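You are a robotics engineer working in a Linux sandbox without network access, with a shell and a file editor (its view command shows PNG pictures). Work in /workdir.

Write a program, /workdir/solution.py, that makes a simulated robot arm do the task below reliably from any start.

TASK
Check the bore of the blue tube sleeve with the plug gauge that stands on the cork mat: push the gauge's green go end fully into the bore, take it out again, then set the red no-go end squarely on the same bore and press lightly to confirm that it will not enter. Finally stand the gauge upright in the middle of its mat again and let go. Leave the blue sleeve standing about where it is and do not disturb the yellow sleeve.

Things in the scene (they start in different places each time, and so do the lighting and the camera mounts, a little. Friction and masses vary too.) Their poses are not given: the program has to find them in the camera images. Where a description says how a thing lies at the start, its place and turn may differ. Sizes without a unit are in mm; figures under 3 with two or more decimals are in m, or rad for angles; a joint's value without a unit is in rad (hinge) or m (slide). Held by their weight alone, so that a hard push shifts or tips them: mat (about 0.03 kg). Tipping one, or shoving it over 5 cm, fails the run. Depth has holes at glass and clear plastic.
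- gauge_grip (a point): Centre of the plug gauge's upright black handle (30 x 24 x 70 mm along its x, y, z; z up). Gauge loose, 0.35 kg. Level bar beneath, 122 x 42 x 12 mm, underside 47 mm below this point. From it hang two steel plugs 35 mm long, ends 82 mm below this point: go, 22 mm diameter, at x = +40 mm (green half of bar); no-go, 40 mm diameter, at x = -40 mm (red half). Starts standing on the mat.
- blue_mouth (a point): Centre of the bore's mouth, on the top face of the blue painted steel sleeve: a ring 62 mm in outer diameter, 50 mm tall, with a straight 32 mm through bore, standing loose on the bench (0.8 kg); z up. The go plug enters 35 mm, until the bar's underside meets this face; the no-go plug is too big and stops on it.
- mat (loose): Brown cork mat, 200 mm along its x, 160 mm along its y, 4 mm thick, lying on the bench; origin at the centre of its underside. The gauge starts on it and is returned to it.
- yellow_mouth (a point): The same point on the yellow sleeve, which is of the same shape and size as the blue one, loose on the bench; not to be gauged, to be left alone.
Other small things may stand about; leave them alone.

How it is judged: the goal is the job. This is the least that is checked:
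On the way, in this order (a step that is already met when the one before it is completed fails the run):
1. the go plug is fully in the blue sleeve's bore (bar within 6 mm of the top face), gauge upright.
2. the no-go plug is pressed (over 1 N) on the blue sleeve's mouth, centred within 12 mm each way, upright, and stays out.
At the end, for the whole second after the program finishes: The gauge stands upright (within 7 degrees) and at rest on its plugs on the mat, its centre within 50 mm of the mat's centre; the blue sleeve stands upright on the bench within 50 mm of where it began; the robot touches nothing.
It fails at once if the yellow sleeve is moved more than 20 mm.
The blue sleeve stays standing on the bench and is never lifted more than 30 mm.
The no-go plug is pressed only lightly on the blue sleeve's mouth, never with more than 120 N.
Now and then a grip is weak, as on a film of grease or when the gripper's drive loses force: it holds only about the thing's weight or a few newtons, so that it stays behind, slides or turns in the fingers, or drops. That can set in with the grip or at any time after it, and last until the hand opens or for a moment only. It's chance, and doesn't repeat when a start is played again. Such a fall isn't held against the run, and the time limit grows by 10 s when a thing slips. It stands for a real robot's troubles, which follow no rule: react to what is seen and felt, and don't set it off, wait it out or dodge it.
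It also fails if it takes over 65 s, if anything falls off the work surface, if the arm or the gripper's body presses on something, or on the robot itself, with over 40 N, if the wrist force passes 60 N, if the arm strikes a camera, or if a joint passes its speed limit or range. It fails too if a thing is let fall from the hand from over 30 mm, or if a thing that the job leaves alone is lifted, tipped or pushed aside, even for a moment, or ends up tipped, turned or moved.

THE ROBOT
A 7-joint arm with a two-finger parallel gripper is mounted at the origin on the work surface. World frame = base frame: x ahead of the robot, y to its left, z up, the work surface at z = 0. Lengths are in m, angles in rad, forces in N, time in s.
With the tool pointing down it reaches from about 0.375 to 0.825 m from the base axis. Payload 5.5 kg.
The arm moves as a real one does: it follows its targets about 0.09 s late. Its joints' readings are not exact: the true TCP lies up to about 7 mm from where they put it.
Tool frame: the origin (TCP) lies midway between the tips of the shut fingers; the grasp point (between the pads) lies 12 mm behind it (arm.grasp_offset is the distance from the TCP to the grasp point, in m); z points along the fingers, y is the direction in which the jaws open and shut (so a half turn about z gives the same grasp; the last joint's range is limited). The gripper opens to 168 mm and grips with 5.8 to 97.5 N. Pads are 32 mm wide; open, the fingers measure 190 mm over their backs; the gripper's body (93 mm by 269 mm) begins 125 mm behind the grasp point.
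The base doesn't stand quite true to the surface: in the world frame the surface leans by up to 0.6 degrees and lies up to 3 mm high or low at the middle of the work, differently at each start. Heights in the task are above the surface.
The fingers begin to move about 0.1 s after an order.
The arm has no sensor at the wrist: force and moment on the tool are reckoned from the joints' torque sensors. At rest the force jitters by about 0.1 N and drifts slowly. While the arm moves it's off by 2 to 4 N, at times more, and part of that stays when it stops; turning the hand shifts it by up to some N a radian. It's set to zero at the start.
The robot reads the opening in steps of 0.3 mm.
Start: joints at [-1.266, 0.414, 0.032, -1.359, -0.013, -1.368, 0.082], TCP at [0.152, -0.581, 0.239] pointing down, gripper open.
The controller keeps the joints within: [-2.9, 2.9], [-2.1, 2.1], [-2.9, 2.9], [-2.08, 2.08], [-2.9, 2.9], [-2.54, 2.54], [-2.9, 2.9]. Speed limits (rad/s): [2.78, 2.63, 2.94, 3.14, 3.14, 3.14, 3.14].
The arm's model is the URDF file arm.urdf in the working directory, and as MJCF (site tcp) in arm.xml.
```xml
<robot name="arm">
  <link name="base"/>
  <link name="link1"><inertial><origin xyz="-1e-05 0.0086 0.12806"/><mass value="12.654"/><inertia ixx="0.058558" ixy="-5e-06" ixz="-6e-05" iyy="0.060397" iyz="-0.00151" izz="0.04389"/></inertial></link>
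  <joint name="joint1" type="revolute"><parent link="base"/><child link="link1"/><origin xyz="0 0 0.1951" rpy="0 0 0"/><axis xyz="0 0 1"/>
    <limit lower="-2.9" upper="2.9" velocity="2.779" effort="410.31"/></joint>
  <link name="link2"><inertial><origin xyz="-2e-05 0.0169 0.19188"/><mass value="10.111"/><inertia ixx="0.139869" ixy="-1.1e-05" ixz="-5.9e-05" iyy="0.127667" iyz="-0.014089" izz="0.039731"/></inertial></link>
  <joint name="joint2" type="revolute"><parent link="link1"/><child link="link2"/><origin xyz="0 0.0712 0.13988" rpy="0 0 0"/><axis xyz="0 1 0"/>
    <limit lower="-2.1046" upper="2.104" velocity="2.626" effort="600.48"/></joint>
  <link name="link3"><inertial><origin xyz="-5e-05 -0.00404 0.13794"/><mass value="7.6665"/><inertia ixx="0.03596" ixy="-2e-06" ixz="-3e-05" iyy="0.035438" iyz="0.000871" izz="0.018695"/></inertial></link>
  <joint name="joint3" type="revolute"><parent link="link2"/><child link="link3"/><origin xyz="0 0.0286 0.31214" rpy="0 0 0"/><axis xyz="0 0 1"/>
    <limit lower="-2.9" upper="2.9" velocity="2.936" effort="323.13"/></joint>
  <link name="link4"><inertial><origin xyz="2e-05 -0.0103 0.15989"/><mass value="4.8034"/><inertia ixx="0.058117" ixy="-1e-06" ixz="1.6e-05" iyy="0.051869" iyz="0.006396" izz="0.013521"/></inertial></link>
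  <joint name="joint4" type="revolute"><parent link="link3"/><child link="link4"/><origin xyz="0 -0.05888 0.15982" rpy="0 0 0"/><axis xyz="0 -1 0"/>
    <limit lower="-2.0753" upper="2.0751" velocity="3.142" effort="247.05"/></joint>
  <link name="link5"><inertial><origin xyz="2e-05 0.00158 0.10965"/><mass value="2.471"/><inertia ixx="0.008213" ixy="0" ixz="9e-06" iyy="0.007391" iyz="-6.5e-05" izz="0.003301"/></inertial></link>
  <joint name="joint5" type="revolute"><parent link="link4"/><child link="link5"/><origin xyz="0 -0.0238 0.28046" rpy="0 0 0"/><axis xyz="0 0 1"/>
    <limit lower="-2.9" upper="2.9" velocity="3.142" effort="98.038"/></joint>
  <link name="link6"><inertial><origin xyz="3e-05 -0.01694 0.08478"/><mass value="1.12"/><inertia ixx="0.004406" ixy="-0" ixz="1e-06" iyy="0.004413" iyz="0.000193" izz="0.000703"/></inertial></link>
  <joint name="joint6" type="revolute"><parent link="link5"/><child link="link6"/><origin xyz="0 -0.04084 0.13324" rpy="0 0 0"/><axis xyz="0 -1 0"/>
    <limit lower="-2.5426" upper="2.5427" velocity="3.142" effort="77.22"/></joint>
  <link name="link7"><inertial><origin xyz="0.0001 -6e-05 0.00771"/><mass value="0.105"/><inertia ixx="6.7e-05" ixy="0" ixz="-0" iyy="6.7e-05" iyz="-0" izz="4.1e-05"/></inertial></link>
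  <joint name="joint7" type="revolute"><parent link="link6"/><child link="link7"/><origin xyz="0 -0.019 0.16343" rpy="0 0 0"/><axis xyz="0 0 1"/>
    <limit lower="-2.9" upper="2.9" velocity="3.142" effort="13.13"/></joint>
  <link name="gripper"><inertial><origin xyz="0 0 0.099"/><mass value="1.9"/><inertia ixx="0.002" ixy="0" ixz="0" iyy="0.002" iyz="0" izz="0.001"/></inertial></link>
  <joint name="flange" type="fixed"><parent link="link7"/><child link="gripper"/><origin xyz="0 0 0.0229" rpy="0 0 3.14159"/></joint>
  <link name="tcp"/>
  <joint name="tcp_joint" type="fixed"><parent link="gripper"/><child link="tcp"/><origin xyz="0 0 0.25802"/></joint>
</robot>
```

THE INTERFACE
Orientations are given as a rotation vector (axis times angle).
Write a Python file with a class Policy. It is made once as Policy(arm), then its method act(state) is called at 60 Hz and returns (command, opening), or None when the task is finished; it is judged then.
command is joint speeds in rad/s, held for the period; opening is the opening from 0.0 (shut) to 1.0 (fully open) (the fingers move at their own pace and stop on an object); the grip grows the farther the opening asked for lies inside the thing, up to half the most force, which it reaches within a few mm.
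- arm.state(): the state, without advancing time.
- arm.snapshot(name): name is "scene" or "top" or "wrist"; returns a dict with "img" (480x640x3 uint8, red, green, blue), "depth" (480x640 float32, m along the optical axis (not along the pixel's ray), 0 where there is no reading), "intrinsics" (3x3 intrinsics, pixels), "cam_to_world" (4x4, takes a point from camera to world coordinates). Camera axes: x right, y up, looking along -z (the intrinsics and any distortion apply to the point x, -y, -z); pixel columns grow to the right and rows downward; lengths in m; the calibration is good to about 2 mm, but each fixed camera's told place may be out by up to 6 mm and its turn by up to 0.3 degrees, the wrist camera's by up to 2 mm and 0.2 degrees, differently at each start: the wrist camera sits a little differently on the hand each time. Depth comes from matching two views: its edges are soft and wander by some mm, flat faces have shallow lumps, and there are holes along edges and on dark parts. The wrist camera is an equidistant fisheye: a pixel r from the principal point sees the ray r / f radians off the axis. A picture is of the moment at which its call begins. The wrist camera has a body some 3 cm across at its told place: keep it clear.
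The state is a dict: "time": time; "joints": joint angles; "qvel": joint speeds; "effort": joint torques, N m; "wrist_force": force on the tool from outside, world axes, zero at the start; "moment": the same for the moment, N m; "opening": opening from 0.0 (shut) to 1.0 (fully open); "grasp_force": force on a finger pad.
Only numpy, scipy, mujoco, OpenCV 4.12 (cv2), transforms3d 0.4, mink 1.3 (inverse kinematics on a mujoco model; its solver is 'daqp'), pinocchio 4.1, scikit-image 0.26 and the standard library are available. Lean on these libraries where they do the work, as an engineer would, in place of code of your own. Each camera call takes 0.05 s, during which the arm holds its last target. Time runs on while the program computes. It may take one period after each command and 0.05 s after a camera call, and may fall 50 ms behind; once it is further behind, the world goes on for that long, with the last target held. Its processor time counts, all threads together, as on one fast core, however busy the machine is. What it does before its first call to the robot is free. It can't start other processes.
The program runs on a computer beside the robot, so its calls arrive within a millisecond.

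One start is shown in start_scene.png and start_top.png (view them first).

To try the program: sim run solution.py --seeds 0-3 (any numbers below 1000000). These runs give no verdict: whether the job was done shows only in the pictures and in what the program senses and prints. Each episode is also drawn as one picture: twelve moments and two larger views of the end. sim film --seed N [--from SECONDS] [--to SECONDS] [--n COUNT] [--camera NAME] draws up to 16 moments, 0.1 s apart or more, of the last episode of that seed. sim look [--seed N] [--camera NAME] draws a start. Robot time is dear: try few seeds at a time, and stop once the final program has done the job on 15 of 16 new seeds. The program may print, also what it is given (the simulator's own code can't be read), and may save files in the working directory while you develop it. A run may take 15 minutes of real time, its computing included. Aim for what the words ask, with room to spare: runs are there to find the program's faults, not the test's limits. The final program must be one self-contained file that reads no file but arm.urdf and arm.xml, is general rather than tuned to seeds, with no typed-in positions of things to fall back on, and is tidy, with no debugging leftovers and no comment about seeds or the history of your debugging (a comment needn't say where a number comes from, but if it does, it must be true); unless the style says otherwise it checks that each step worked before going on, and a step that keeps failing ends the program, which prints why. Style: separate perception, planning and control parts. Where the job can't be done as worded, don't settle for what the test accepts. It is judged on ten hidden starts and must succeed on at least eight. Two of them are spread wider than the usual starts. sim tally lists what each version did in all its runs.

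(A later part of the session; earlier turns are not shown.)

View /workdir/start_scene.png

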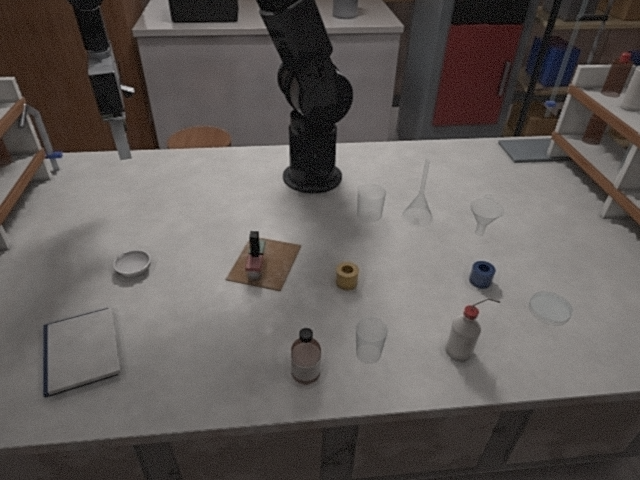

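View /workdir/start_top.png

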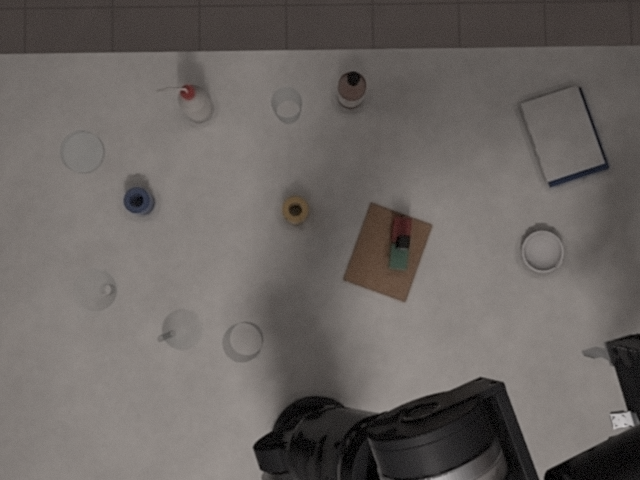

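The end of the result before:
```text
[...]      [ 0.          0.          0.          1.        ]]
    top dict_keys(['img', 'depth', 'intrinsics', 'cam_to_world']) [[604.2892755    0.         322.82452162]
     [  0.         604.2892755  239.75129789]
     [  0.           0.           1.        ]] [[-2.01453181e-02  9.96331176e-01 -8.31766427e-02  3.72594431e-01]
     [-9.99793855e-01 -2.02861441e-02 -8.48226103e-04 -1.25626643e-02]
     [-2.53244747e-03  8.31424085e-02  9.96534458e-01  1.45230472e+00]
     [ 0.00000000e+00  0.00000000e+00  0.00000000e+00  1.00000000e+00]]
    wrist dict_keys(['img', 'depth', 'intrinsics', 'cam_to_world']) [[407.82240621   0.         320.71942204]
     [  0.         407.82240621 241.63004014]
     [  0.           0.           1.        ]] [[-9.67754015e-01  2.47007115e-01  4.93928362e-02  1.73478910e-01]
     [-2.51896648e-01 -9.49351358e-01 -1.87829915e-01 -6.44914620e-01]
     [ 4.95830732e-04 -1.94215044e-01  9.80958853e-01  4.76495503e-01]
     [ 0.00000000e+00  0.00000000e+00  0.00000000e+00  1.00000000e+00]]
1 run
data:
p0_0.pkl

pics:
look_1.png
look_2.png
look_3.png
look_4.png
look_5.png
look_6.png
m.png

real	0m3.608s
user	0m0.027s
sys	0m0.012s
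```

```bash
cd /workdir; cat > t0.py <<'E'
import pickle,numpy as np,cv2,mujoco
np.set_printoptions(precision=4,suppress=True)
d=pickle.load(open('data/p0_0.pkl','rb'))
m=mujoco.MjModel.from_xml_path('arm.xml');D=mujoco.MjData(m)
D.qpos[:]=d['st']['joints'];mujoco.mj_forward(m,D)
T=np.eye(4);T[:3,:3]=D.site_xmat[0].reshape(3,3);T[:3,3]=D.site_xpos[0]
print(T);print(np.linalg.inv(T)@d['wrist']['cam_to_world'])
r=[]
for n in ('scene','top','wrist'):
    z=d[n]['depth'];v=z[z>0];lo,hi=np.percentile(v,[2,80])
    c=cv2.applyColorMap(np.clip((z-lo)/(hi-lo)*255,0,255).astype(np.uint8),cv2.COLORMAP_JET);c[z==0]=0
    r.append(np.vstack([d[n]['img'][...,::-1],c]))
cv2.imwrite('pics/m.png',np.hstack(r))
E
python3 t0.py
```

View /workdir/pics/m.png

```text
[[ 0.2531 -0.9674 -0.0002  0.1518]
 [-0.9674 -0.2531  0.0009 -0.5802]
 [-0.0009 -0.     -1.      0.238 ]
 [ 0.      0.      0.      1.    ]]
[[-0.0012  0.9811  0.1933  0.0679]
 [ 1.      0.0013 -0.0003 -0.0046]
 [-0.0005  0.1933 -0.9811 -0.2386]
 [ 0.      0.      0.      1.    ]]
```

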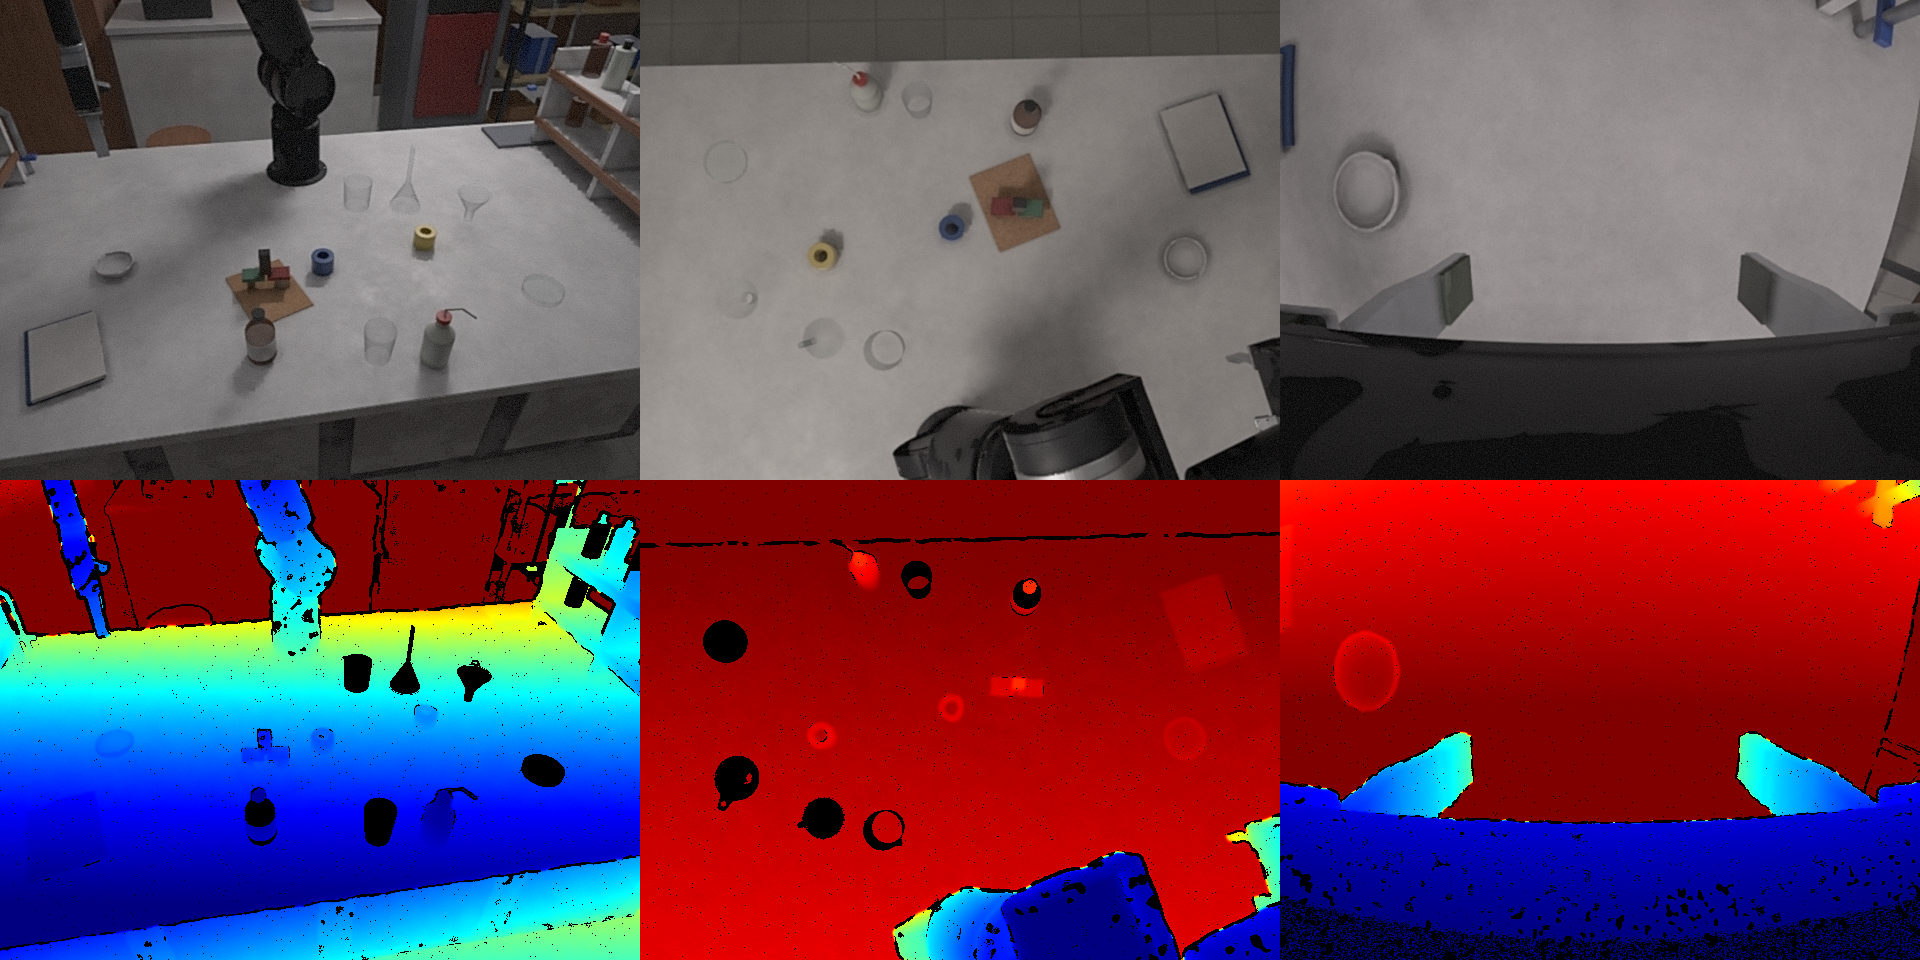

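```bash
cd /workdir; cat > t1.py <<'E'
import pickle,numpy as np,cv2
np.set_printoptions(precision=4,suppress=True)
d=pickle.load(open('data/p0_0.pkl','rb'))
out=[]
for n in ('top','scene','wrist'):
    s=d[n];K=s['intrinsics'];v,u=np.mgrid[:480,:640]
    x=(u-K[0,2])/K[0,0];y=(v-K[1,2])/K[1,1]
    if n=='wrist':
        r=np.hypot(x,y);k=np.tan(r)/r;x*=k;y*=k
    P=np.stack([x,-y,-np.ones_like(x)],-1)*s['depth'][...,None]
    T=s['cam_to_world'];P=P@T[:3,:3].T+T[:3,3]
    ok=(s['depth']>0)&(abs(P[...,2])<.03)
    for t in (.01,.005,.004):
        A=np.c_[P[ok][:,:2],np.ones(ok.sum())];c=np.linalg.lstsq(A,P[ok][:,2],rcond=None)[0]
        h=P[...,2]-P[...,:2]@c[:2]-c[2];ok=(s['depth']>0)&(abs(h)<t)
    print(n,c,h[ok].std())
    im=cv2.applyColorMap(np.clip((h+.005)/.01*255,0,255).astype(np.uint8),cv2.COLORMAP_JET);im[s['depth']==0]=0;out.append(im)
    if n!='wrist':
        N,L,st,ce=cv2.connectedComponentsWithStats(((h>.012)&(s['depth']>0)).astype(np.uint8))
        for i in range(1,N):
            if 20<st[i,4]<5000: print(ce[i].round(),st[i,4],P[L==i].mean(0),h[L==i].max().round(3))
    if n=='top':
        hsv=cv2.cvtColor(cv2.blur(s['img'],(3,3)),cv2.COLOR_RGB2HSV)
        for nm,(a,b) in dict(red=(360,207),green=(395,209),mat=(365,175),blue=(304,228),yel=(173,255),bench=(250,200),handle=(380,203)).items(): print(nm,s['img'][b,a],hsv[b,a],h[b,a].round(4))
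    if n=='scene':
        o=T[:3,3];ray=np.array([(412-K[0,2])/K[0,0],-(147-K[1,2])/K[0,0],-1])@T[:3,:3].T
        b=P[215,405];print('funnel',b,o+ray*((b[0]-.045-o[0])/ray[0]))
cv2.imwrite('pics/m.png',np.hstack(out))
E
python3 t1.py
```

View /workdir/pics/m.png

```text
top [-0.0098  0.0044  0.0075] 0.002107493942172089
[224.  90.] 976 [0.8401 0.2106 0.0864] 0.159
[389. 107.] 147 [ 0.7767 -0.165   0.1358] 0.147
[381. 127.] 183 [ 0.7571 -0.1544  0.0392] 0.068
[376. 207.] 1108 [ 0.5639 -0.1369  0.0553] 0.126
[311. 227.] 528 [0.5212 0.0157 0.0401] 0.06
[546. 259.] 754 [ 0.4362 -0.5386  0.019 ] 0.031
[181. 255.] 604 [0.4602 0.3199 0.0432] 0.057
red [95 54 52] [  1 116  92] 0.0512
green [58 72 61] [64 45 80] 0.0473
mat [113  87  68] [ 12  99 113] 0.0012
blue [51 57 75] [111  81  76] 0.0364
yel [124 108  72] [ 21 107 124] 0.0376
bench [142 137 133] [ 13  16 143] -0.0012
handle [49 46 45] [15 22 47] 0.1173
scene [-0.007   0.0024 -0.0032] 0.0018705594738796221
[568.   7.] 261 [-0.8906  1.4859  0.2799] 0.504
[611.   6.] 662 [-1.2591  2.0175  0.1888] 0.215
[533.  32.] 168 [-1.3568  1.6295  0.0288] 0.029
[552.  36.] 22 [-1.2816  1.7111  0.0265] 0.024
[603.  39.] 55 [0.0099 1.0201 0.408 ] 0.424
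[531.  88.] 45 [-0.1146  0.8978  0.2018] 0.212
[ 12. 157.] 1217 [-0.0557 -0.9275  0.0946] 0.249
[425. 236.] 488 [0.4703 0.3119 0.0311] 0.055
[322. 260.] 536 [0.5274 0.0046 0.0301] 0.054
[114. 262.] 621 [ 0.4324 -0.5507  0.0123] 0.031
[266. 272.] 998 [ 0.5722 -0.1484  0.0461] 0.121
[259. 315.] 172 [ 0.7728 -0.1748  0.1104] 0.142
[438. 340.] 1448 [0.8673 0.1969 0.0706] 0.151
[261. 351.] 438 [ 0.8087 -0.177   0.0336] 0.067
funnel [ 0.3163  0.3045 -0.006 ] [0.2713 0.3132 0.207 ]
wrist [-0.003  -0.0045  0.0058] 0.0009095472314380835
```

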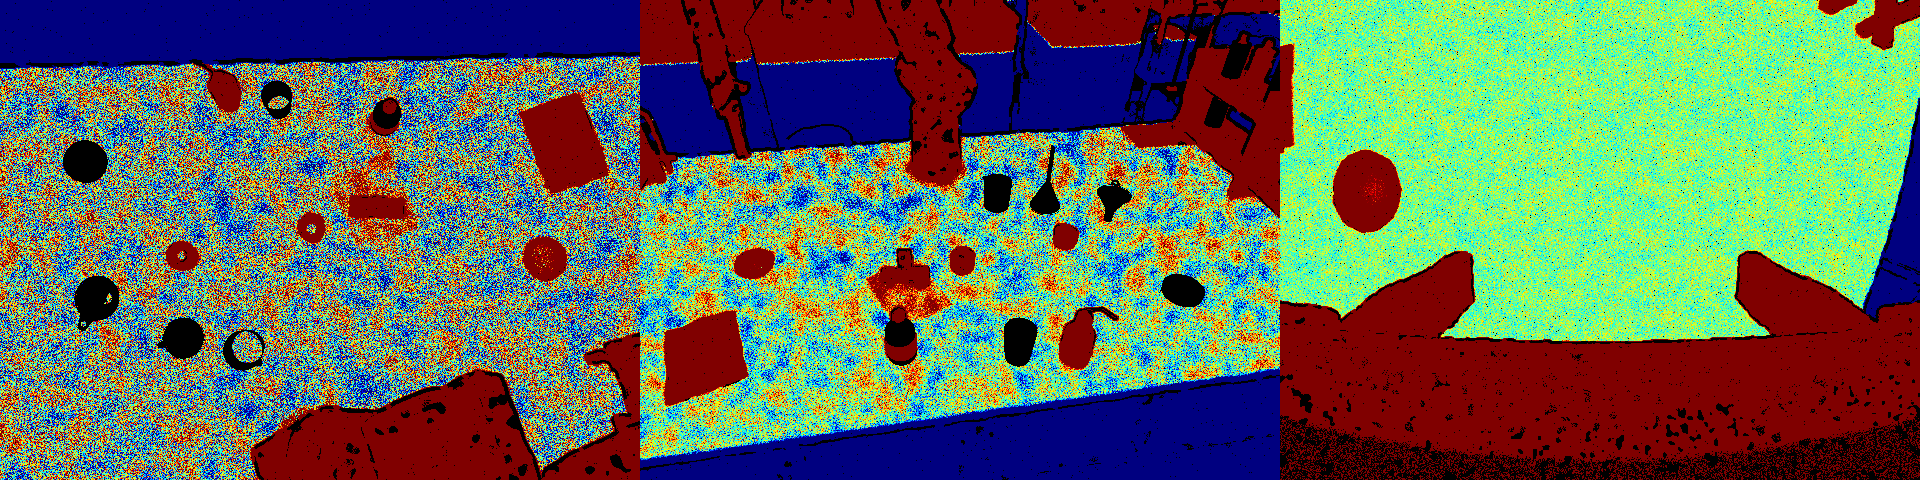

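```bash
cd /workdir; cat > solution.py <<'E'
"""Go / no-go check of the blue sleeve's bore with a plug gauge.

The top camera surveys the bench. All fine positions come from the wrist camera, which sees the
held gauge and the sleeve in one picture, so that the arm's own position error cancels.

Parts: perception (pictures to poses), planning (poses to joint paths), control (joint paths to
commands, under force and grip guards) and the task that strings them together. Control and task
steps are generators that yield one command per period. Poses are 4x4 matrices; units m, rad, N, s.
"""
from dataclasses import dataclass

import cv2
import mink
import mujoco
import numpy as np
from scipy import ndimage
from scipy.interpolate import CubicSpline
from scipy.optimize import least_squares
from scipy.spatial import cKDTree
from scipy.spatial.transform import Rotation

# The gauge, in its own frame (origin at the handle's centre, z up, go plug towards +x).
HANDLE_HALF = np.array([0.015, 0.012, 0.035])
BAR_HALF = np.array([0.061, 0.021, 0.006])
BAR_UNDERSIDE = -0.047
PLUG_END = -0.082
GO_X, GO_RADIUS = 0.040, 0.011
NOGO_X, NOGO_RADIUS = -0.040, 0.020
PLUG_LENGTH = BAR_UNDERSIDE - PLUG_END
BAR_MIDDLE = BAR_UNDERSIDE + BAR_HALF[2]

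SLEEVE_RADIUS, BORE_RADIUS, SLEEVE_HEIGHT = 0.031, 0.016, 0.050
MAT_SIZE, MAT_THICKNESS = np.array([0.160, 0.200]), 0.004

PERIOD = 1 / 60
JAW_SPAN = 0.168
JOINT_RANGE = np.array([2.9, 2.1, 2.9, 2.08, 2.9, 2.54, 2.9])
UP = np.array([0.0, 0.0, 1.0])


class StepFailed(Exception):
    """A step did not do what it should; it may be tried again."""


class Slipped(StepFailed):
    """The gauge has moved in the fingers or left them."""


class Unreachable(StepFailed):
    """The arm cannot follow a path."""


def pose(position=(0, 0, 0), rotation=np.eye(3)):
    result = np.eye(4)
    result[:3, :3], result[:3, 3] = rotation, position
    return result


def turn(rotvec):
    return Rotation.from_rotvec(rotvec).as_matrix()


def upright(position, yaw):
    return pose(position, turn(yaw * UP))


def shifted(frame, offset):
    return pose(offset) @ frame


def inverse(frame):
    return pose(-frame[:3, 3] @ frame[:3, :3], frame[:3, :3].T)


def to_world(frame, points):
    return np.asarray(points) @ frame[:3, :3].T + frame[:3, 3]


def to_local(frame, points):
    return (points - frame[:3, 3]) @ frame[:3, :3]


def yaw_of(frame):
    return np.arctan2(frame[1, 0], frame[0, 0])


def tilt_of(frame):
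    return np.arccos(np.clip(frame[2, 2], -1, 1))


def rotvec_between(start, end):
    return Rotation.from_matrix(end[:3, :3] @ start[:3, :3].T).as_rotvec()


# ------------------------------------------------------------------------------------ perception

class View:
    """One picture as world points with their colour classes and heights above the bench."""

    def __init__(self, shot, fisheye=False):
        self.eye = shot["cam_to_world"][:3, 3]
        self.rays = self._rays(shot, fisheye)
        self.points = self.eye + self.rays * shot["depth"][..., None]
        self.holes = shot["depth"] <= 0
        self.valid = ~self.holes
        self.plane = self._fit_bench(self.points[::5, ::5][self.valid[::5, ::5]])
        self.height = self.points[..., 2] - self.bench_z(self.points)
        self._classify(shot["img"])

    @staticmethod
    def _rays(shot, fisheye):
        """World direction of each pixel, scaled to unit length along the optical axis."""
        k = shot["intrinsics"]
        rows, cols = np.indices(shot["depth"].shape)
        x, y = (cols - k[0, 2]) / k[0, 0], (rows - k[1, 2]) / k[1, 1]
        if fisheye:
            angle = np.maximum(np.hypot(x, y), 1e-9)
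            stretch = np.tan(angle) / angle
            x, y = x * stretch, y * stretch
        return np.stack([x, -y, -np.ones_like(x)], -1) @ shot["cam_to_world"][:3, :3].T

    @staticmethod
    def _fit_bench(points):
        design = np.c_[points[:, :2], np.ones(len(points))]
        plane = np.zeros(3)
        for band in (0.025, 0.008, 0.004, 0.003):
            near = np.abs(points[:, 2] - design @ plane) < band
            if near.sum() < 200:
                raise StepFailed("the bench is not in view")
            plane = np.linalg.lstsq(design[near], points[near, 2], rcond=None)[0]
        return plane

    def _classify(self, image):
        """Colour masks, after balancing the white on the grey bench."""
        on_bench = (self.valid & (np.abs(self.height) < 0.003))[::5, ::5]
        grey = np.median(image[::5, ::5][on_bench], axis=0)
        balanced = cv2.GaussianBlur(image.astype(np.float32), (0, 0), 0.8) / grey.astype(np.float32)
        hue, saturation, value = cv2.split(cv2.cvtColor(balanced, cv2.COLOR_RGB2HSV))
        lit = value > 0.12
        self.red = lit & ((hue < 12) | (hue > 335)) & (saturation > 0.28)
        self.green = lit & (hue > 115) & (hue < 185) & (saturation > 0.16)
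        self.blue = lit & (hue > 200) & (hue < 250) & (saturation > 0.25)
        self.tan = lit & (hue > 14) & (hue < 65) & (saturation > 0.22)

    def bench_z(self, points):
        return points[..., :2] @ self.plane[:2] + self.plane[2]

    def at_height(self, mask, height):
        """Where the rays of the masked pixels cross the plane at a height above the bench."""
        rays = self.rays[mask]
        drop = self.bench_z(self.eye) + height - self.eye[2]
        return self.eye + rays * (drop / (rays[:, 2] - rays[:, :2] @ self.plane[:2]))[:, None]

    def between(self, low, high):
        return self.valid & (self.height > low) & (self.height < high)

    def hide_hand(self, tool, gap):
        """Discard the points on the gripper, whose pads stand `gap` apart."""
        local = to_local(tool, self.points)
        fingers = (np.abs(local[..., 1]) > gap / 2 - 0.002) & (local[..., 2] < 0.003)
        hand = self.valid & (fingers | (local[..., 2] < -0.09))
        self.valid = self.valid & ~ndimage.binary_dilation(hand, iterations=3)


def blobs(mask, min_pixels):
    """Masks of the connected regions, largest first; small gaps are bridged."""
    closed = cv2.morphologyEx(mask.astype(np.uint8), cv2.MORPH_CLOSE, np.ones((3, 3), np.uint8))
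    _, labels, stats, _ = cv2.connectedComponentsWithStats(closed)
    areas = stats[1:, cv2.CC_STAT_AREA]
    return [mask & (labels == i + 1) for i in np.argsort(-areas)[:8] if areas[i] >= min_pixels]


def thinned(points, count):
    return points[np.random.default_rng(0).permutation(len(points))[:count]]


def find_mat(view):
    """Centre of the mat's top face."""
    for blob in blobs(view.tan & view.between(-0.012, 0.016), 500):
        blob = ndimage.binary_opening(blob)
        outline = view.at_height(blob, MAT_THICKNESS)[:, :2].astype(np.float32)
        centre, size, _ = cv2.minAreaRect(outline)
        if np.all(np.abs(np.sort(size) - MAT_SIZE) < 0.025):
            return np.array([*centre, view.bench_z(np.array(centre)) + MAT_THICKNESS])
    raise StepFailed("the mat is not in view")


def find_sleeve(view):
    """Centre of the blue sleeve's mouth, from a ring fitted to its top face."""
    for blob in blobs(view.blue & view.between(SLEEVE_HEIGHT - 0.010, SLEEVE_HEIGHT + 0.012), 60):
        heights = view.height[blob]
        top = np.median(heights[heights > np.percentile(heights, 25)])
        face = blob & (view.height > top - max(0.003, 3 * (np.percentile(heights, 90) - top)))
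        ring = view.at_height(face, top)[:, :2]
        rim = cv2.convexHull(ring.astype(np.float32))[:, 0].astype(float)
        fit = least_squares(lambda c: np.linalg.norm(rim - c[:2], axis=1) - c[2],
                            [*ring.mean(0), SLEEVE_RADIUS], loss="soft_l1", f_scale=0.0005)
        centre, radius = fit.x[:2], fit.x[2]
        if abs(radius - SLEEVE_RADIUS) < 0.005 and np.median(np.abs(fit.fun)) < 0.002:
            return np.array([*centre, view.bench_z(centre) + top])
    raise StepFailed("the blue sleeve is not seen standing on the bench")


def find_clutter(view, mat, mouth):
    """Points (x, y, height) on everything but the gauge and the blue sleeve.

    Glass shows only as holes in the depth and is taken to be tall."""
    block = np.ones((3, 3), bool)
    solid = ndimage.binary_opening(view.between(0.012, 0.30), block)
    glass = ndimage.binary_opening(view.holes, block)
    points = np.r_[np.c_[view.points[solid][:, :2], view.height[solid]],
                   np.c_[view.at_height(glass, 0.03)[:, :2], np.full(glass.sum(), 0.22)]]
    keep = np.linalg.norm(points[:, :2] - mouth[:2], axis=1) > SLEEVE_RADIUS + 0.012
    keep &= np.hypot(*to_local(mat, points)[:, :2].T) > BAR_HALF[0] + 0.015
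    return points[keep]


def box_distance(points, centre, half):
    excess = np.abs(points - centre) - half
    return np.linalg.norm(np.maximum(excess, 0), axis=1) + np.minimum(excess.max(1), 0)


def plug_distance(points, x, radius):
    section = np.c_[np.hypot(points[:, 0] - x, points[:, 1]), points[:, 2]]
    return box_distance(section, (0, PLUG_END + PLUG_LENGTH / 2), (radius, PLUG_LENGTH / 2))


def gauge_distances(frame, green, red, plain):
    """Signed distances of the points to the parts of the gauge that have their colour."""
    half = BAR_HALF * (0.5, 1, 1)
    plain = to_local(frame, plain)
    return np.r_[box_distance(to_local(frame, green), (half[0], 0, BAR_MIDDLE), half),
                 box_distance(to_local(frame, red), (-half[0], 0, BAR_MIDDLE), half),
                 np.minimum.reduce([box_distance(plain, 0, HANDLE_HALF),
                                    box_distance(plain, (0, 0, BAR_MIDDLE), BAR_HALF),
                                    plug_distance(plain, GO_X, GO_RADIUS),
                                    plug_distance(plain, NOGO_X, NOGO_RADIUS)])]


def fit_gauge(guess, clouds, noise):
    """The gauge pose near a guess that best explains the points, and the fit's cost."""
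    def moved(x):
        return guess @ pose(x[:3], turn(x[3:] / BAR_HALF[0]))

    fit = least_squares(lambda x: gauge_distances(moved(x), *clouds) / noise, np.zeros(6),
                        loss="cauchy", x_scale=0.005, ftol=1e-4, max_nfev=25)
    return moved(fit.x), fit.cost


def gauge_points(view):
    """Points on the bar's green half, on its red half and on the uncoloured parts around it."""
    raised = view.between(0.010, 0.26)
    greens = [view.points[blob] for blob in blobs(view.green & raised, 20)]
    reds = [view.points[blob] for blob in blobs(view.red & raised, 20)]
    for green in greens:
        for red in reds:
            ends = np.median(green, 0), np.median(red, 0)
            if 0.035 < np.linalg.norm(ends[0] - ends[1]) < 0.115:
                middle = np.mean(ends, 0)
                groups = [np.concatenate(greens), np.concatenate(reds),
                          view.points[raised & ~(view.green | view.red | view.blue | view.tan)]]
                return [g[np.linalg.norm(g - middle, axis=1) < 0.09] for g in groups]
    raise StepFailed("the gauge is not in view")


def find_gauge(view, noise=0.001):
    """Full pose of the gauge, whether it stands, hangs, leans or lies."""
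    green, red, plain = gauge_points(view)
    axis = green.mean(0) - red.mean(0)
    axis /= np.linalg.norm(axis)
    side = np.cross(UP, axis)
    side /= np.linalg.norm(side)
    level = pose((green.mean(0) + red.mean(0)) / 2 - BAR_HALF[2] * UP,
                 np.c_[axis, side, np.cross(axis, side)])
    few = [thinned(cloud, 100) for cloud in (green, red, plain)]
    many = [thinned(cloud, 500) for cloud in (green, red, plain)]
    guesses = [level @ pose(rotation=turn([roll, 0, 0])) @ pose(-BAR_MIDDLE * UP)
               for roll in np.radians([0, 45, -45, 90, -90])]
    best = min((fit_gauge(guess, few, 3 * noise) for guess in guesses), key=lambda fit: fit[1])[0]
    best = fit_gauge(best, many, noise)[0]
    if np.median(np.abs(gauge_distances(best, *many))) > 2 * noise:
        raise StepFailed("what is in view does not fit the gauge's shape")
    return best


@dataclass
class Layout:
    """Where things stand on the bench."""
    gauge: np.ndarray
    mat: np.ndarray
    mouth: np.ndarray
    clutter: np.ndarray

    @classmethod
    def survey(cls, view):
        gauge, mouth = find_gauge(view, noise=0.003), find_sleeve(view)
        return cls(gauge, find_mat(view), mouth, find_clutter(view, gauge, mouth))

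    def register(self, gauge):
        """Remove the top camera's offset, given the unmoved gauge as the wrist camera sees it."""
        bar = (0, 0, BAR_MIDDLE)
        offset = to_world(gauge, bar) - to_world(self.gauge, bar)
        self.gauge, self.mat, self.mouth = gauge, self.mat + offset, self.mouth + offset
        self.clutter = self.clutter + offset * (1, 1, 0)


# -------------------------------------------------------------------------------------- planning

CARRY_HEIGHT = SLEEVE_HEIGHT + 0.020 - PLUG_END     # of the handle's centre, above the bench
LOOK_HEIGHT = 0.23                                  # of the empty hand's TCP
STAND_OFF = 0.080                                   # puts the sleeve under the wrist camera


def line(start, end):
    """Straight path between two poses, as poses a few mm or degrees apart."""
    travel, rotvec = end[:3, 3] - start[:3, 3], rotvec_between(start, end)
    count = 3 + int(max(np.linalg.norm(travel) / 0.02, np.linalg.norm(rotvec) / 0.1))
    return [pose(start[:3, 3] + s * travel, turn(s * rotvec) @ start[:3, :3])
            for s in np.linspace(0, 1, count)]


class Kinematics:
    """Forward and inverse kinematics of the TCP; the third joint is kept near zero."""

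    def __init__(self):
        model = mujoco.MjModel.from_xml_path("arm.xml")
        self.config = mink.Configuration(model)
        self.reach = mink.FrameTask("tcp", "site", position_cost=1.0, orientation_cost=0.5)
        self.posture = mink.PostureTask(model, cost=[0, 0, 0.005, 0, 0, 0, 0])
        self.posture.set_target(np.zeros(7))
        self.limits = [mink.ConfigurationLimit(model, min_distance_from_limits=0.03)]

    def tool(self, joints):
        self.config.update(joints)
        return self.config.get_transform_frame_to_world("tcp", "site").as_matrix()

    def solve(self, tool, joints):
        self.config.update(joints)
        self.reach.set_target(mink.SE3.from_matrix(tool))
        for _ in range(25):
            error = self.reach.compute_error(self.config)
            if np.linalg.norm(error[:3]) < 5e-5 and np.linalg.norm(error[3:]) < 5e-4:
                return self.config.q
            step = mink.solve_ik(self.config, [self.reach, self.posture], 1.0, "daqp",
                                 damping=1e-4, limits=self.limits)
            self.config.integrate_inplace(step / max(1.0, np.abs(step).max() / 0.4), 1.0)
        raise Unreachable("a pose is out of the arm's reach")

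    def follow(self, tools, joints):
        """Joint path along tool poses, the first of which is that of `joints`."""
        path = [joints]
        for tool in tools[1:]:
            path.append(self.solve(tool, path[-1]))
        if np.abs(np.diff(path, axis=0)).max() > 0.5:
            raise Unreachable("a path passes a singularity")
        return np.array(path)

    def solve_afar(self, tool, joints):
        """Joints for a distant pose, found by first swinging the base and the hand towards it."""
        now, joints = self.tool(joints), joints.copy()
        swing = np.arctan2(tool[1, 3], tool[0, 3]) - np.arctan2(now[1, 3], now[0, 3])
        joints[0] += swing
        joints[6] = (joints[6] + swing + yaw_of(now) - yaw_of(tool) + np.pi) % (2 * np.pi) - np.pi
        joints[6] = np.clip(joints[6], 0.1 - JOINT_RANGE[6], JOINT_RANGE[6] - 0.1)
        return self.solve(tool, joints)


class Planner:
    """Chooses grasps, and turns and routes of the carried gauge that keep clear of the clutter."""

    def __init__(self, kinematics, layout, grasp_offset):
        self.kinematics, self.layout, self.grasp_offset = kinematics, layout, grasp_offset
        clutter = layout.clutter
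        self.everything = cKDTree(clutter[::3, :2])
        self.tall = cKDTree(np.r_[clutter[clutter[:, 2] > SLEEVE_HEIGHT + 0.015, :2][::3], [[0, 0]]])

    def crowding(self, frames, avoid_sleeve=False):
        """Penalty, for each gauge pose, for being over or near other things."""
        frames = np.array(frames)

        def spine(half_length):
            along = np.linspace(-half_length, half_length, 5)[:, None, None]
            return frames[:, :2, 3] + along * frames[:, :2, 0]

        def intrusion(distances, margin):
            return np.maximum(1 - distances.min(0) / margin, 0) ** 2

        bar = spine(0.045)
        cost = 10 * intrusion(self.everything.query(bar, distance_upper_bound=0.1)[0], 0.08)
        cost += 40 * intrusion(self.tall.query(bar, distance_upper_bound=0.1)[0], 0.07)
        cost += 1.5 * intrusion(self.tall.query(spine(0.11), distance_upper_bound=0.1)[0], 0.07)
        if avoid_sleeve:
            cost += 5 * intrusion(np.linalg.norm(bar - self.layout.mouth[:2], axis=-1), 0.085)
        return cost

    def grasp(self, gauge, joints):
        """Where to look from, and the tool pose that takes the handle by its narrow faces.

        With the jaws along the bar, the pads bear the moment of a press on either plug. A gauge
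        on its side is taken at a slant, so that it can be stood up with the hand above it."""
        if tilt_of(gauge) < np.radians(42):
            slants = [0.0]
        else:
            roll = np.arctan2(gauge[2, 1], gauge[2, 2])
            slants = [-roll * share for share in (0.5, 0.6, 0.7)]
        for slant in slants:
            options = []
            for flip in (1, -1):
                axes = np.c_[[0, flip, 0], [flip, 0, 0], [0, 0, -1]]
                tool = gauge @ pose(rotation=turn([slant, 0, 0]) @ axes) @ pose(self.grasp_offset * UP)
                if slant:
                    tool = shifted(tool, 0.005 * UP)
                try:
                    above = self.kinematics.solve_afar(self.backed_off(tool), joints)
                    self.kinematics.follow(line(self.backed_off(tool), tool), above)
                except Unreachable:
                    continue
                options.append((abs(above[6]) + 0.5 * abs(above[6] - joints[6]), above, tool))
            if options:
                return min(options, key=lambda option: option[0])[1:]
        raise Unreachable("the gauge cannot be grasped where it is")

    @staticmethod
    def backed_off(tool):
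        return tool @ pose(-0.10 * UP)

    def lookout(self, gauge, joints):
        """Joints that hold the empty hand level above the gauge."""
        level = upright((*gauge[:2, 3], LOOK_HEIGHT - 0.10 + self.grasp_offset), yaw_of(gauge))
        return self.grasp(level, joints)[0]

    def route(self, start, end):
        """Gauge poses along the least crowded of a fan of arcs."""
        straight = line(start, end)
        s = np.linspace(0, 1, len(straight))
        travel = end[:3, 3] - start[:3, 3]
        across = np.cross(UP, travel) / max(np.linalg.norm(travel), 1e-6)
        arcs = []
        for bulge in np.linspace(-0.5, 0.5, 11) * np.linalg.norm(travel):
            frames = np.array(straight)
            frames[:, :3, 3] += np.outer(4 * s * (1 - s) * bulge, across)
            length = np.linalg.norm(np.diff(frames[:, :3, 3], axis=0), axis=1).sum()
            arcs.append((length * (1 + 4 * self.crowding(frames, avoid_sleeve=True).mean()), frames))
        return sorted(arcs, key=lambda arc: arc[0])

    def carry(self, hold, joints, stations):
        """Best way to a station: the joint path to its first gauge pose, and the station.

        A station is a function of yaw that lists the gauge poses needed there. `hold` is the
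        gauge's pose in the tool frame."""
        start, release = self.kinematics.tool(joints) @ hold, inverse(hold)
        options = []
        for swing in np.radians(np.arange(-165, 166, 15)):
            station = stations(yaw_of(start) + swing)
            options.append((0.25 * abs(swing) + self.crowding(station).max(), station))
        plans = []
        for cost, station in sorted(options, key=lambda option: option[0]):
            if plans and cost > min(plan[0] for plan in plans) or len(plans) == 4:
                break
            try:
                for frame in station:
                    self.kinematics.solve_afar(frame @ release, joints)
            except Unreachable:
                continue
            for detour, frames in self.route(start, station[0])[:6]:
                try:
                    path = self.kinematics.follow(frames @ release, joints)
                except Unreachable:
                    continue
                if abs(path[-1, 6]) < JOINT_RANGE[6] - 0.3:
                    plans.append((cost + detour, path, station))
                break
        if not plans:
            raise Unreachable("no way to carry the gauge there")
        return min(plans, key=lambda plan: plan[0])[1:]


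# --------------------------------------------------------------------------------------- control

class Controller:
    """Drives the arm along joint paths and into light contact, watching force and grip."""

    JOINT_SPEED = 1.5
    BUMP_FORCE = 22.0
    FIRM_GRIP = 20.0

    def __init__(self, arm, kinematics):
        self.kinematics = kinematics
        self.state = arm.state()
        self.target = np.array(self.state["joints"], float)
        self.opening = self.state["opening"]
        self.holding = False

    @property
    def tool(self):
        return self.kinematics.tool(self.state["joints"])

    @property
    def goal(self):
        return self.kinematics.tool(self.target)

    @property
    def gap(self):
        return self.state["opening"] * JAW_SPAN

    @property
    def force(self):
        return np.array(self.state["wrist_force"])

    def grip_is_firm(self):
        return (abs(self.gap - 2 * HANDLE_HALF[0]) < 0.004
                and self.state["grasp_force"] > self.FIRM_GRIP)

    def _step(self, joints):
        speeds = (joints - self.target) / PERIOD
        self.target = np.array(joints)
        yield speeds, self.opening

    def wait(self, seconds):
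        for _ in range(round(seconds / PERIOD)):
            yield from self._step(self.target)

    def settle(self):
        yield from self.wait(0.12)
        for _ in range(30):
            if np.abs(self.state["qvel"]).max() < 0.008:
                return
            yield from self._step(self.target)

    def _brake(self, stride):
        for share in np.linspace(1, 0, 8)[1:]:
            yield from self._step(self.target + share * stride)
        yield from self.settle()

    def run(self, path, speed):
        """Follow a joint path with a minimum-jerk profile whose TCP speed peaks at `speed`."""
        tips = [self.kinematics.tool(joints)[:3, 3] for joints in path]
        length = np.linalg.norm(np.diff(tips, axis=0), axis=1).sum()
        sweep = np.abs(np.diff(path, axis=0)).max() * (len(path) - 1)
        duration = max(1.875 * length / speed, 1.875 * sweep / self.JOINT_SPEED,
                       2.0 * np.sqrt(length), 1.2 * np.sqrt(sweep), 0.2)
        t = np.linspace(0, 1, int(duration / PERIOD) + 2)[1:]
        spline = CubicSpline(np.linspace(0, 1, len(path)), path)
        resting, doubts = self.force, 0
        for joints in spline(t ** 3 * (10 - 15 * t + 6 * t ** 2)):
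            stride = joints - self.target
            yield from self._step(joints)
            doubts = doubts + 1 if self.holding and not self.grip_is_firm() else 0
            if doubts > 3:
                yield from self._brake(stride)
                raise Slipped("the grip gave way")
            if np.linalg.norm(self.force - resting) > self.BUMP_FORCE:
                for _ in range(8):
                    yield from self._step(self.target - stride)
                yield from self.settle()
                raise StepFailed("the hand met something unexpected")
        yield from self.settle()

    def move_joints(self, joints, speed=0.8):
        yield from self.run(np.linspace(self.target, joints, 8), speed)

    def move(self, tool, speed):
        """Move straight until the measured tool pose is `tool`."""
        aim = tool @ inverse(self.tool) @ self.goal
        yield from self.run(self.kinematics.follow(line(self.goal, aim), self.target), speed)

    def rise(self, distance, speed=0.15):
        yield from self.move(shifted(self.tool, distance * UP), speed)

    def press(self, depth, force, ledges, dwell=0.3):
        """Descend by up to `depth` until `force` pushes back, slowly near the `ledges`.

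        The ledges are the distances at which contact may come. Returns the force held."""
        start = self.goal
        path = self.kinematics.follow(line(start, shifted(start, -depth * UP)), self.target)
        spline = CubicSpline(np.linspace(0, depth, len(path)), path)
        resting, travel, speed, felt = self.force[2], 0.0, 0.0, []
        while travel < depth and len(felt) * PERIOD < dwell:
            push = self.force[2] - resting
            if felt or push > 0.7 * force:
                felt.append(push)
            room = np.abs(np.array(ledges) - travel).min() - 0.003
            wanted = np.clip(5 * room, 0.005, 0.04) * np.clip(1 - push / force, -0.5, 1)
            speed = min(wanted, speed + 0.15 * PERIOD)
            travel = np.clip(travel + speed * PERIOD, 0, depth)
            yield from self._step(spline(travel))
        yield from self.settle()
        return self.force[2] - resting

    def set_gap(self, gap):
        """Open the jaws to `gap`."""
        self.opening, self.holding = gap / JAW_SPAN, False
        for _ in range(90):
            yield from self._step(self.target)
            if self.gap > gap - 0.004:
                return

    def grip(self):
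        self.opening, steady = 0.0, 0
        for _ in range(100):
            yield from self._step(self.target)
            steady = steady + 1 if self.grip_is_firm() else 0
            if steady > 12:
                self.holding = True
                return
        raise Slipped("the fingers did not get a firm grip on the handle")


# ------------------------------------------------------------------------------------------ task

class Task:
    """The gauging job: each step is checked, and repeated after a fresh grasp if need be."""

    ATTEMPTS = 4
    OPEN_GAP = 0.070
    CARRY_SPEED = 0.25
    PRESS_FORCE = 9.0

    def __init__(self, arm):
        self.arm = arm
        self.kinematics = Kinematics()
        self.control = Controller(arm, self.kinematics)
        self.layout = self.planner = None
        self.hold = None        # the gauge's pose in the tool frame while it is held
        self.bench = 0.0        # the bench's z under the hand

    def say(self, text):
        print(f"[{self.control.state['time']:5.1f} s] {text}")

    def run(self):
        try:
            for name, step in (("survey", self.survey), ("go check", self.check_go),
                               ("no-go check", self.check_nogo), ("put away", self.put_away)):
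                yield from self.attempt(name, step)
            self.say("done: the go plug enters, the no-go plug does not, the gauge is on its mat")
        except StepFailed as failure:
            self.say(f"giving up: {failure}")

    def attempt(self, name, step):
        for _ in range(self.ATTEMPTS):
            try:
                return (yield from step())
            except StepFailed as failure:
                reason = failure
                self.say(f"{name}: {failure}")
            try:
                yield from self.let_go()
            except StepFailed as failure:
                self.say(f"setting down: {failure}")
        raise StepFailed(f"{name} failed {self.ATTEMPTS} times, last because {reason}")

    # Looking

    def look(self):
        view = View(self.arm.snapshot("wrist"), fisheye=True)
        view.hide_hand(self.control.tool, self.control.gap)
        self.bench = view.bench_z(self.control.tool[:3, 3])
        return view

    def held_gauge(self, view):
        """The held gauge's pose; raises Slipped if it is no longer where it was gripped."""
        gauge = find_gauge(view)
        expected = self.control.tool @ self.hold
        drift = np.linalg.norm(gauge[:3, 3] - expected[:3, 3])
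        twist = np.linalg.norm(rotvec_between(expected, gauge))
        if drift > 0.004 or twist > np.radians(5):
            raise Slipped(f"the gauge moved {drift * 1e3:.0f} mm and "
                          f"{np.degrees(twist):.0f} degrees in the fingers")
        return gauge

    def locate_gauge(self):
        """The loose gauge's pose, seen from above with the wrist camera."""
        rough = None
        try:
            rough = find_gauge(self.look())
        except StepFailed:
            rough = find_gauge(View(self.arm.snapshot("scene")), noise=0.003)
        if np.linalg.norm(rough[:2, 3] - self.control.tool[:2, 3]) < 0.04:
            return rough
        yield from self.control.move_joints(self.planner.lookout(rough, self.control.target))
        return find_gauge(self.look())

    # Handling

    def pick_up(self):
        """Make sure that the gauge hangs upright in the hand at carrying height."""
        control = self.control
        while self.hold is None:
            if self.layout.gauge is None:
                self.layout.gauge = yield from self.locate_gauge()
            gauge, self.layout.gauge = self.layout.gauge, None
            above, tool = self.planner.grasp(gauge, control.target)
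            yield from control.set_gap(self.OPEN_GAP)
            yield from control.move_joints(above)
            yield from control.move(tool, 0.2)
            yield from control.grip()
            self.hold = inverse(control.tool) @ gauge
            yield from self.lift()
            if tilt_of(gauge) > np.radians(42):
                yield from self.carry_to(lambda yaw: self.over_mat(yaw))
                yield from self.let_go()

    def lift(self):
        control = self.control
        gauge = control.tool @ self.hold
        if np.radians(5) < tilt_of(gauge) < np.radians(42):
            yield from control.move(shifted(control.tool, 0.04 * gauge[:3, 2]), 0.08)
            gauge = control.tool @ self.hold
        yield from control.rise(self.bench + CARRY_HEIGHT - gauge[2, 3])
        self.held_gauge(self.look())

    def carry_to(self, stations):
        path, station = self.planner.carry(self.hold, self.control.target, stations)
        yield from self.control.run(path, self.CARRY_SPEED)
        return station

    def over_mat(self, yaw):
        return [upright(self.layout.mat + height * UP, yaw) for height in (CARRY_HEIGHT, -PLUG_END)]

    def let_go(self):
        """Stand the gauge on what is beneath it, if it is still in the fingers, and back away."""
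        control = self.control
        control.holding = False
        if self.hold is not None and control.gap > HANDLE_HALF[1]:
            gauge = find_gauge(self.look())
            drop = gauge[2, 3] + PLUG_END - self.bench
            yield from control.press(drop + 0.004, self.PRESS_FORCE,
                                     [drop - MAT_THICKNESS, drop], dwell=0.1)
        self.hold = None
        yield from control.set_gap(self.OPEN_GAP)
        yield from control.move(self.planner.backed_off(control.tool), 0.25)

    # Steps

    def survey(self):
        self.layout = Layout.survey(View(self.arm.snapshot("top")))
        self.planner = Planner(self.kinematics, self.layout, self.arm.grasp_offset)
        yield from self.control.move_joints(self.planner.lookout(self.layout.gauge, self.control.target))
        self.layout.register(find_gauge(self.look()))
        self.planner = Planner(self.kinematics, self.layout, self.arm.grasp_offset)

    def apply_plug(self, plug_x, entry):
        """Press a plug down on the bore, expecting it to go in by `entry`; returns how far it did."""
        control = self.control

        def over_bore(yaw, clearance):
            return upright(self.layout.mouth, yaw) @ pose((-plug_x, 0, clearance - PLUG_END))

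        def stations(yaw):
            hover = over_bore(yaw, 0.020)
            camera_side = (hover @ inverse(self.hold))[:3, 0]
            return [shifted(hover, -STAND_OFF * camera_side), hover, over_bore(yaw, -entry)]

        yield from self.pick_up()
        station = yield from self.carry_to(stations)
        view = self.look()
        self.hold = inverse(control.tool) @ self.held_gauge(view)
        self.layout.mouth = find_sleeve(view)
        yield from control.move(over_bore(yaw_of(station[1]), 0.012) @ inverse(self.hold), 0.2)
        self.held_gauge(self.look())
        force = yield from control.press(0.012 + entry + 0.004, self.PRESS_FORCE, [0.012, 0.012 + entry])
        gauge = self.held_gauge(self.look())
        miss = self.layout.mouth - to_world(gauge, (plug_x, 0, PLUG_END))
        self.say(f"plug {miss[2] * 1e3:.1f} mm in, {np.hypot(*miss[:2]) * 1e3:.1f} mm off centre, "
                 f"tilt {np.degrees(tilt_of(gauge)):.1f} degrees, {force:.1f} N")
        yield from control.rise(miss[2] + 0.020, 0.1)
        self.held_gauge(self.look())
        if force < 0.5 * self.PRESS_FORCE:
            raise StepFailed("the gauge met no resistance")
        return miss[2]

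    def check_go(self):
        entered = yield from self.apply_plug(GO_X, PLUG_LENGTH)
        if entered < PLUG_LENGTH - 0.003:
            raise StepFailed("the go plug did not enter fully")

    def check_nogo(self):
        entered = yield from self.apply_plug(NOGO_X, 0.0)
        if abs(entered) > 0.003:
            raise StepFailed("the no-go plug did not stop on the mouth")

    def put_away(self):
        yield from self.pick_up()
        yield from self.carry_to(self.over_mat)
        yield from self.let_go()
        gauge = find_gauge(self.look())
        off = np.linalg.norm(gauge[:2, 3] - self.layout.mat[:2])
        self.say(f"gauge {off * 1e3:.0f} mm from the mat's centre, tilt {np.degrees(tilt_of(gauge)):.1f} degrees")
        if off > 0.02 or tilt_of(gauge) > np.radians(5):
            raise StepFailed("the gauge does not stand upright in the middle of the mat")


class Policy:
    def __init__(self, arm):
        self.task = Task(arm)
        self.commands = self.task.run()

    def act(self, state):
        self.task.control.state = state
        return next(self.commands, None)
E
cat > t2.py <<'E'
import pickle,time,solution as S,numpy as np,cv2
np.set_printoptions(precision=4,suppress=True)
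d=pickle.load(open('data/p0_0.pkl','rb'))
for n in ('top','scene'):
    t=time.time();v=S.View(d[n]);t1=time.time();L=S.Layout.survey(v);print(t1-t,time.time()-t1,L.gauge,L.mat,L.mouth,len(L.clutter))
v=S.View(d['top']);L=S.Layout.survey(v)
K=S.Kinematics();P=S.Planner(K,L,.0115);t=time.time()
q=P.lookout(L.gauge,d['st']['joints']);print(q,K.tool(q),time.time()-t)
print([K.tool(x)[2,3].round(3) for x in np.linspace(d['st']['joints'],q,8)])
q,tool=P.grasp(L.gauge,q);hold=S.inverse(tool)@L.gauge
t=time.time();p,s=P.carry(hold,q,lambda y:[S.upright(L.mouth+[0,0,.1],y)]);print(p,time.time()-t)
E
OMP_NUM_THREADS=1 python3 t2.py
```

```text
0.05439019203186035 0.15240693092346191 [[-0.1429  0.9889  0.0404  0.565 ]
 [-0.9897 -0.1429 -0.003  -0.1413]
 [ 0.0028 -0.0404  0.9992  0.0865]
 [ 0.      0.      0.      1.    ]] [ 0.5824 -0.1374  0.0053] [0.519  0.0153 0.0514] 18731
Traceback (most recent call last):
  File "/workdir/t2.py", line 5, in <module>
    t=time.time();v=S.View(d[n]);t1=time.time();L=S.Layout.survey(v);print(t1-t,time.time()-t1,L.gauge,L.mat,L.mouth,len(L.clutter))
                                                  ~~~~~~~~~~~~~~~^^^
  File "/workdir/solution.py", line 296, in survey
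    gauge, mouth = find_gauge(view, noise=0.003), find_sleeve(view)
                                                  ~~~~~~~~~~~^^^^^^
  File "/workdir/solution.py", line 201, in find_sleeve
    raise StepFailed("the blue sleeve is not seen standing on the bench")
solution.StepFailed: the blue sleeve is not seen standing on the bench
```

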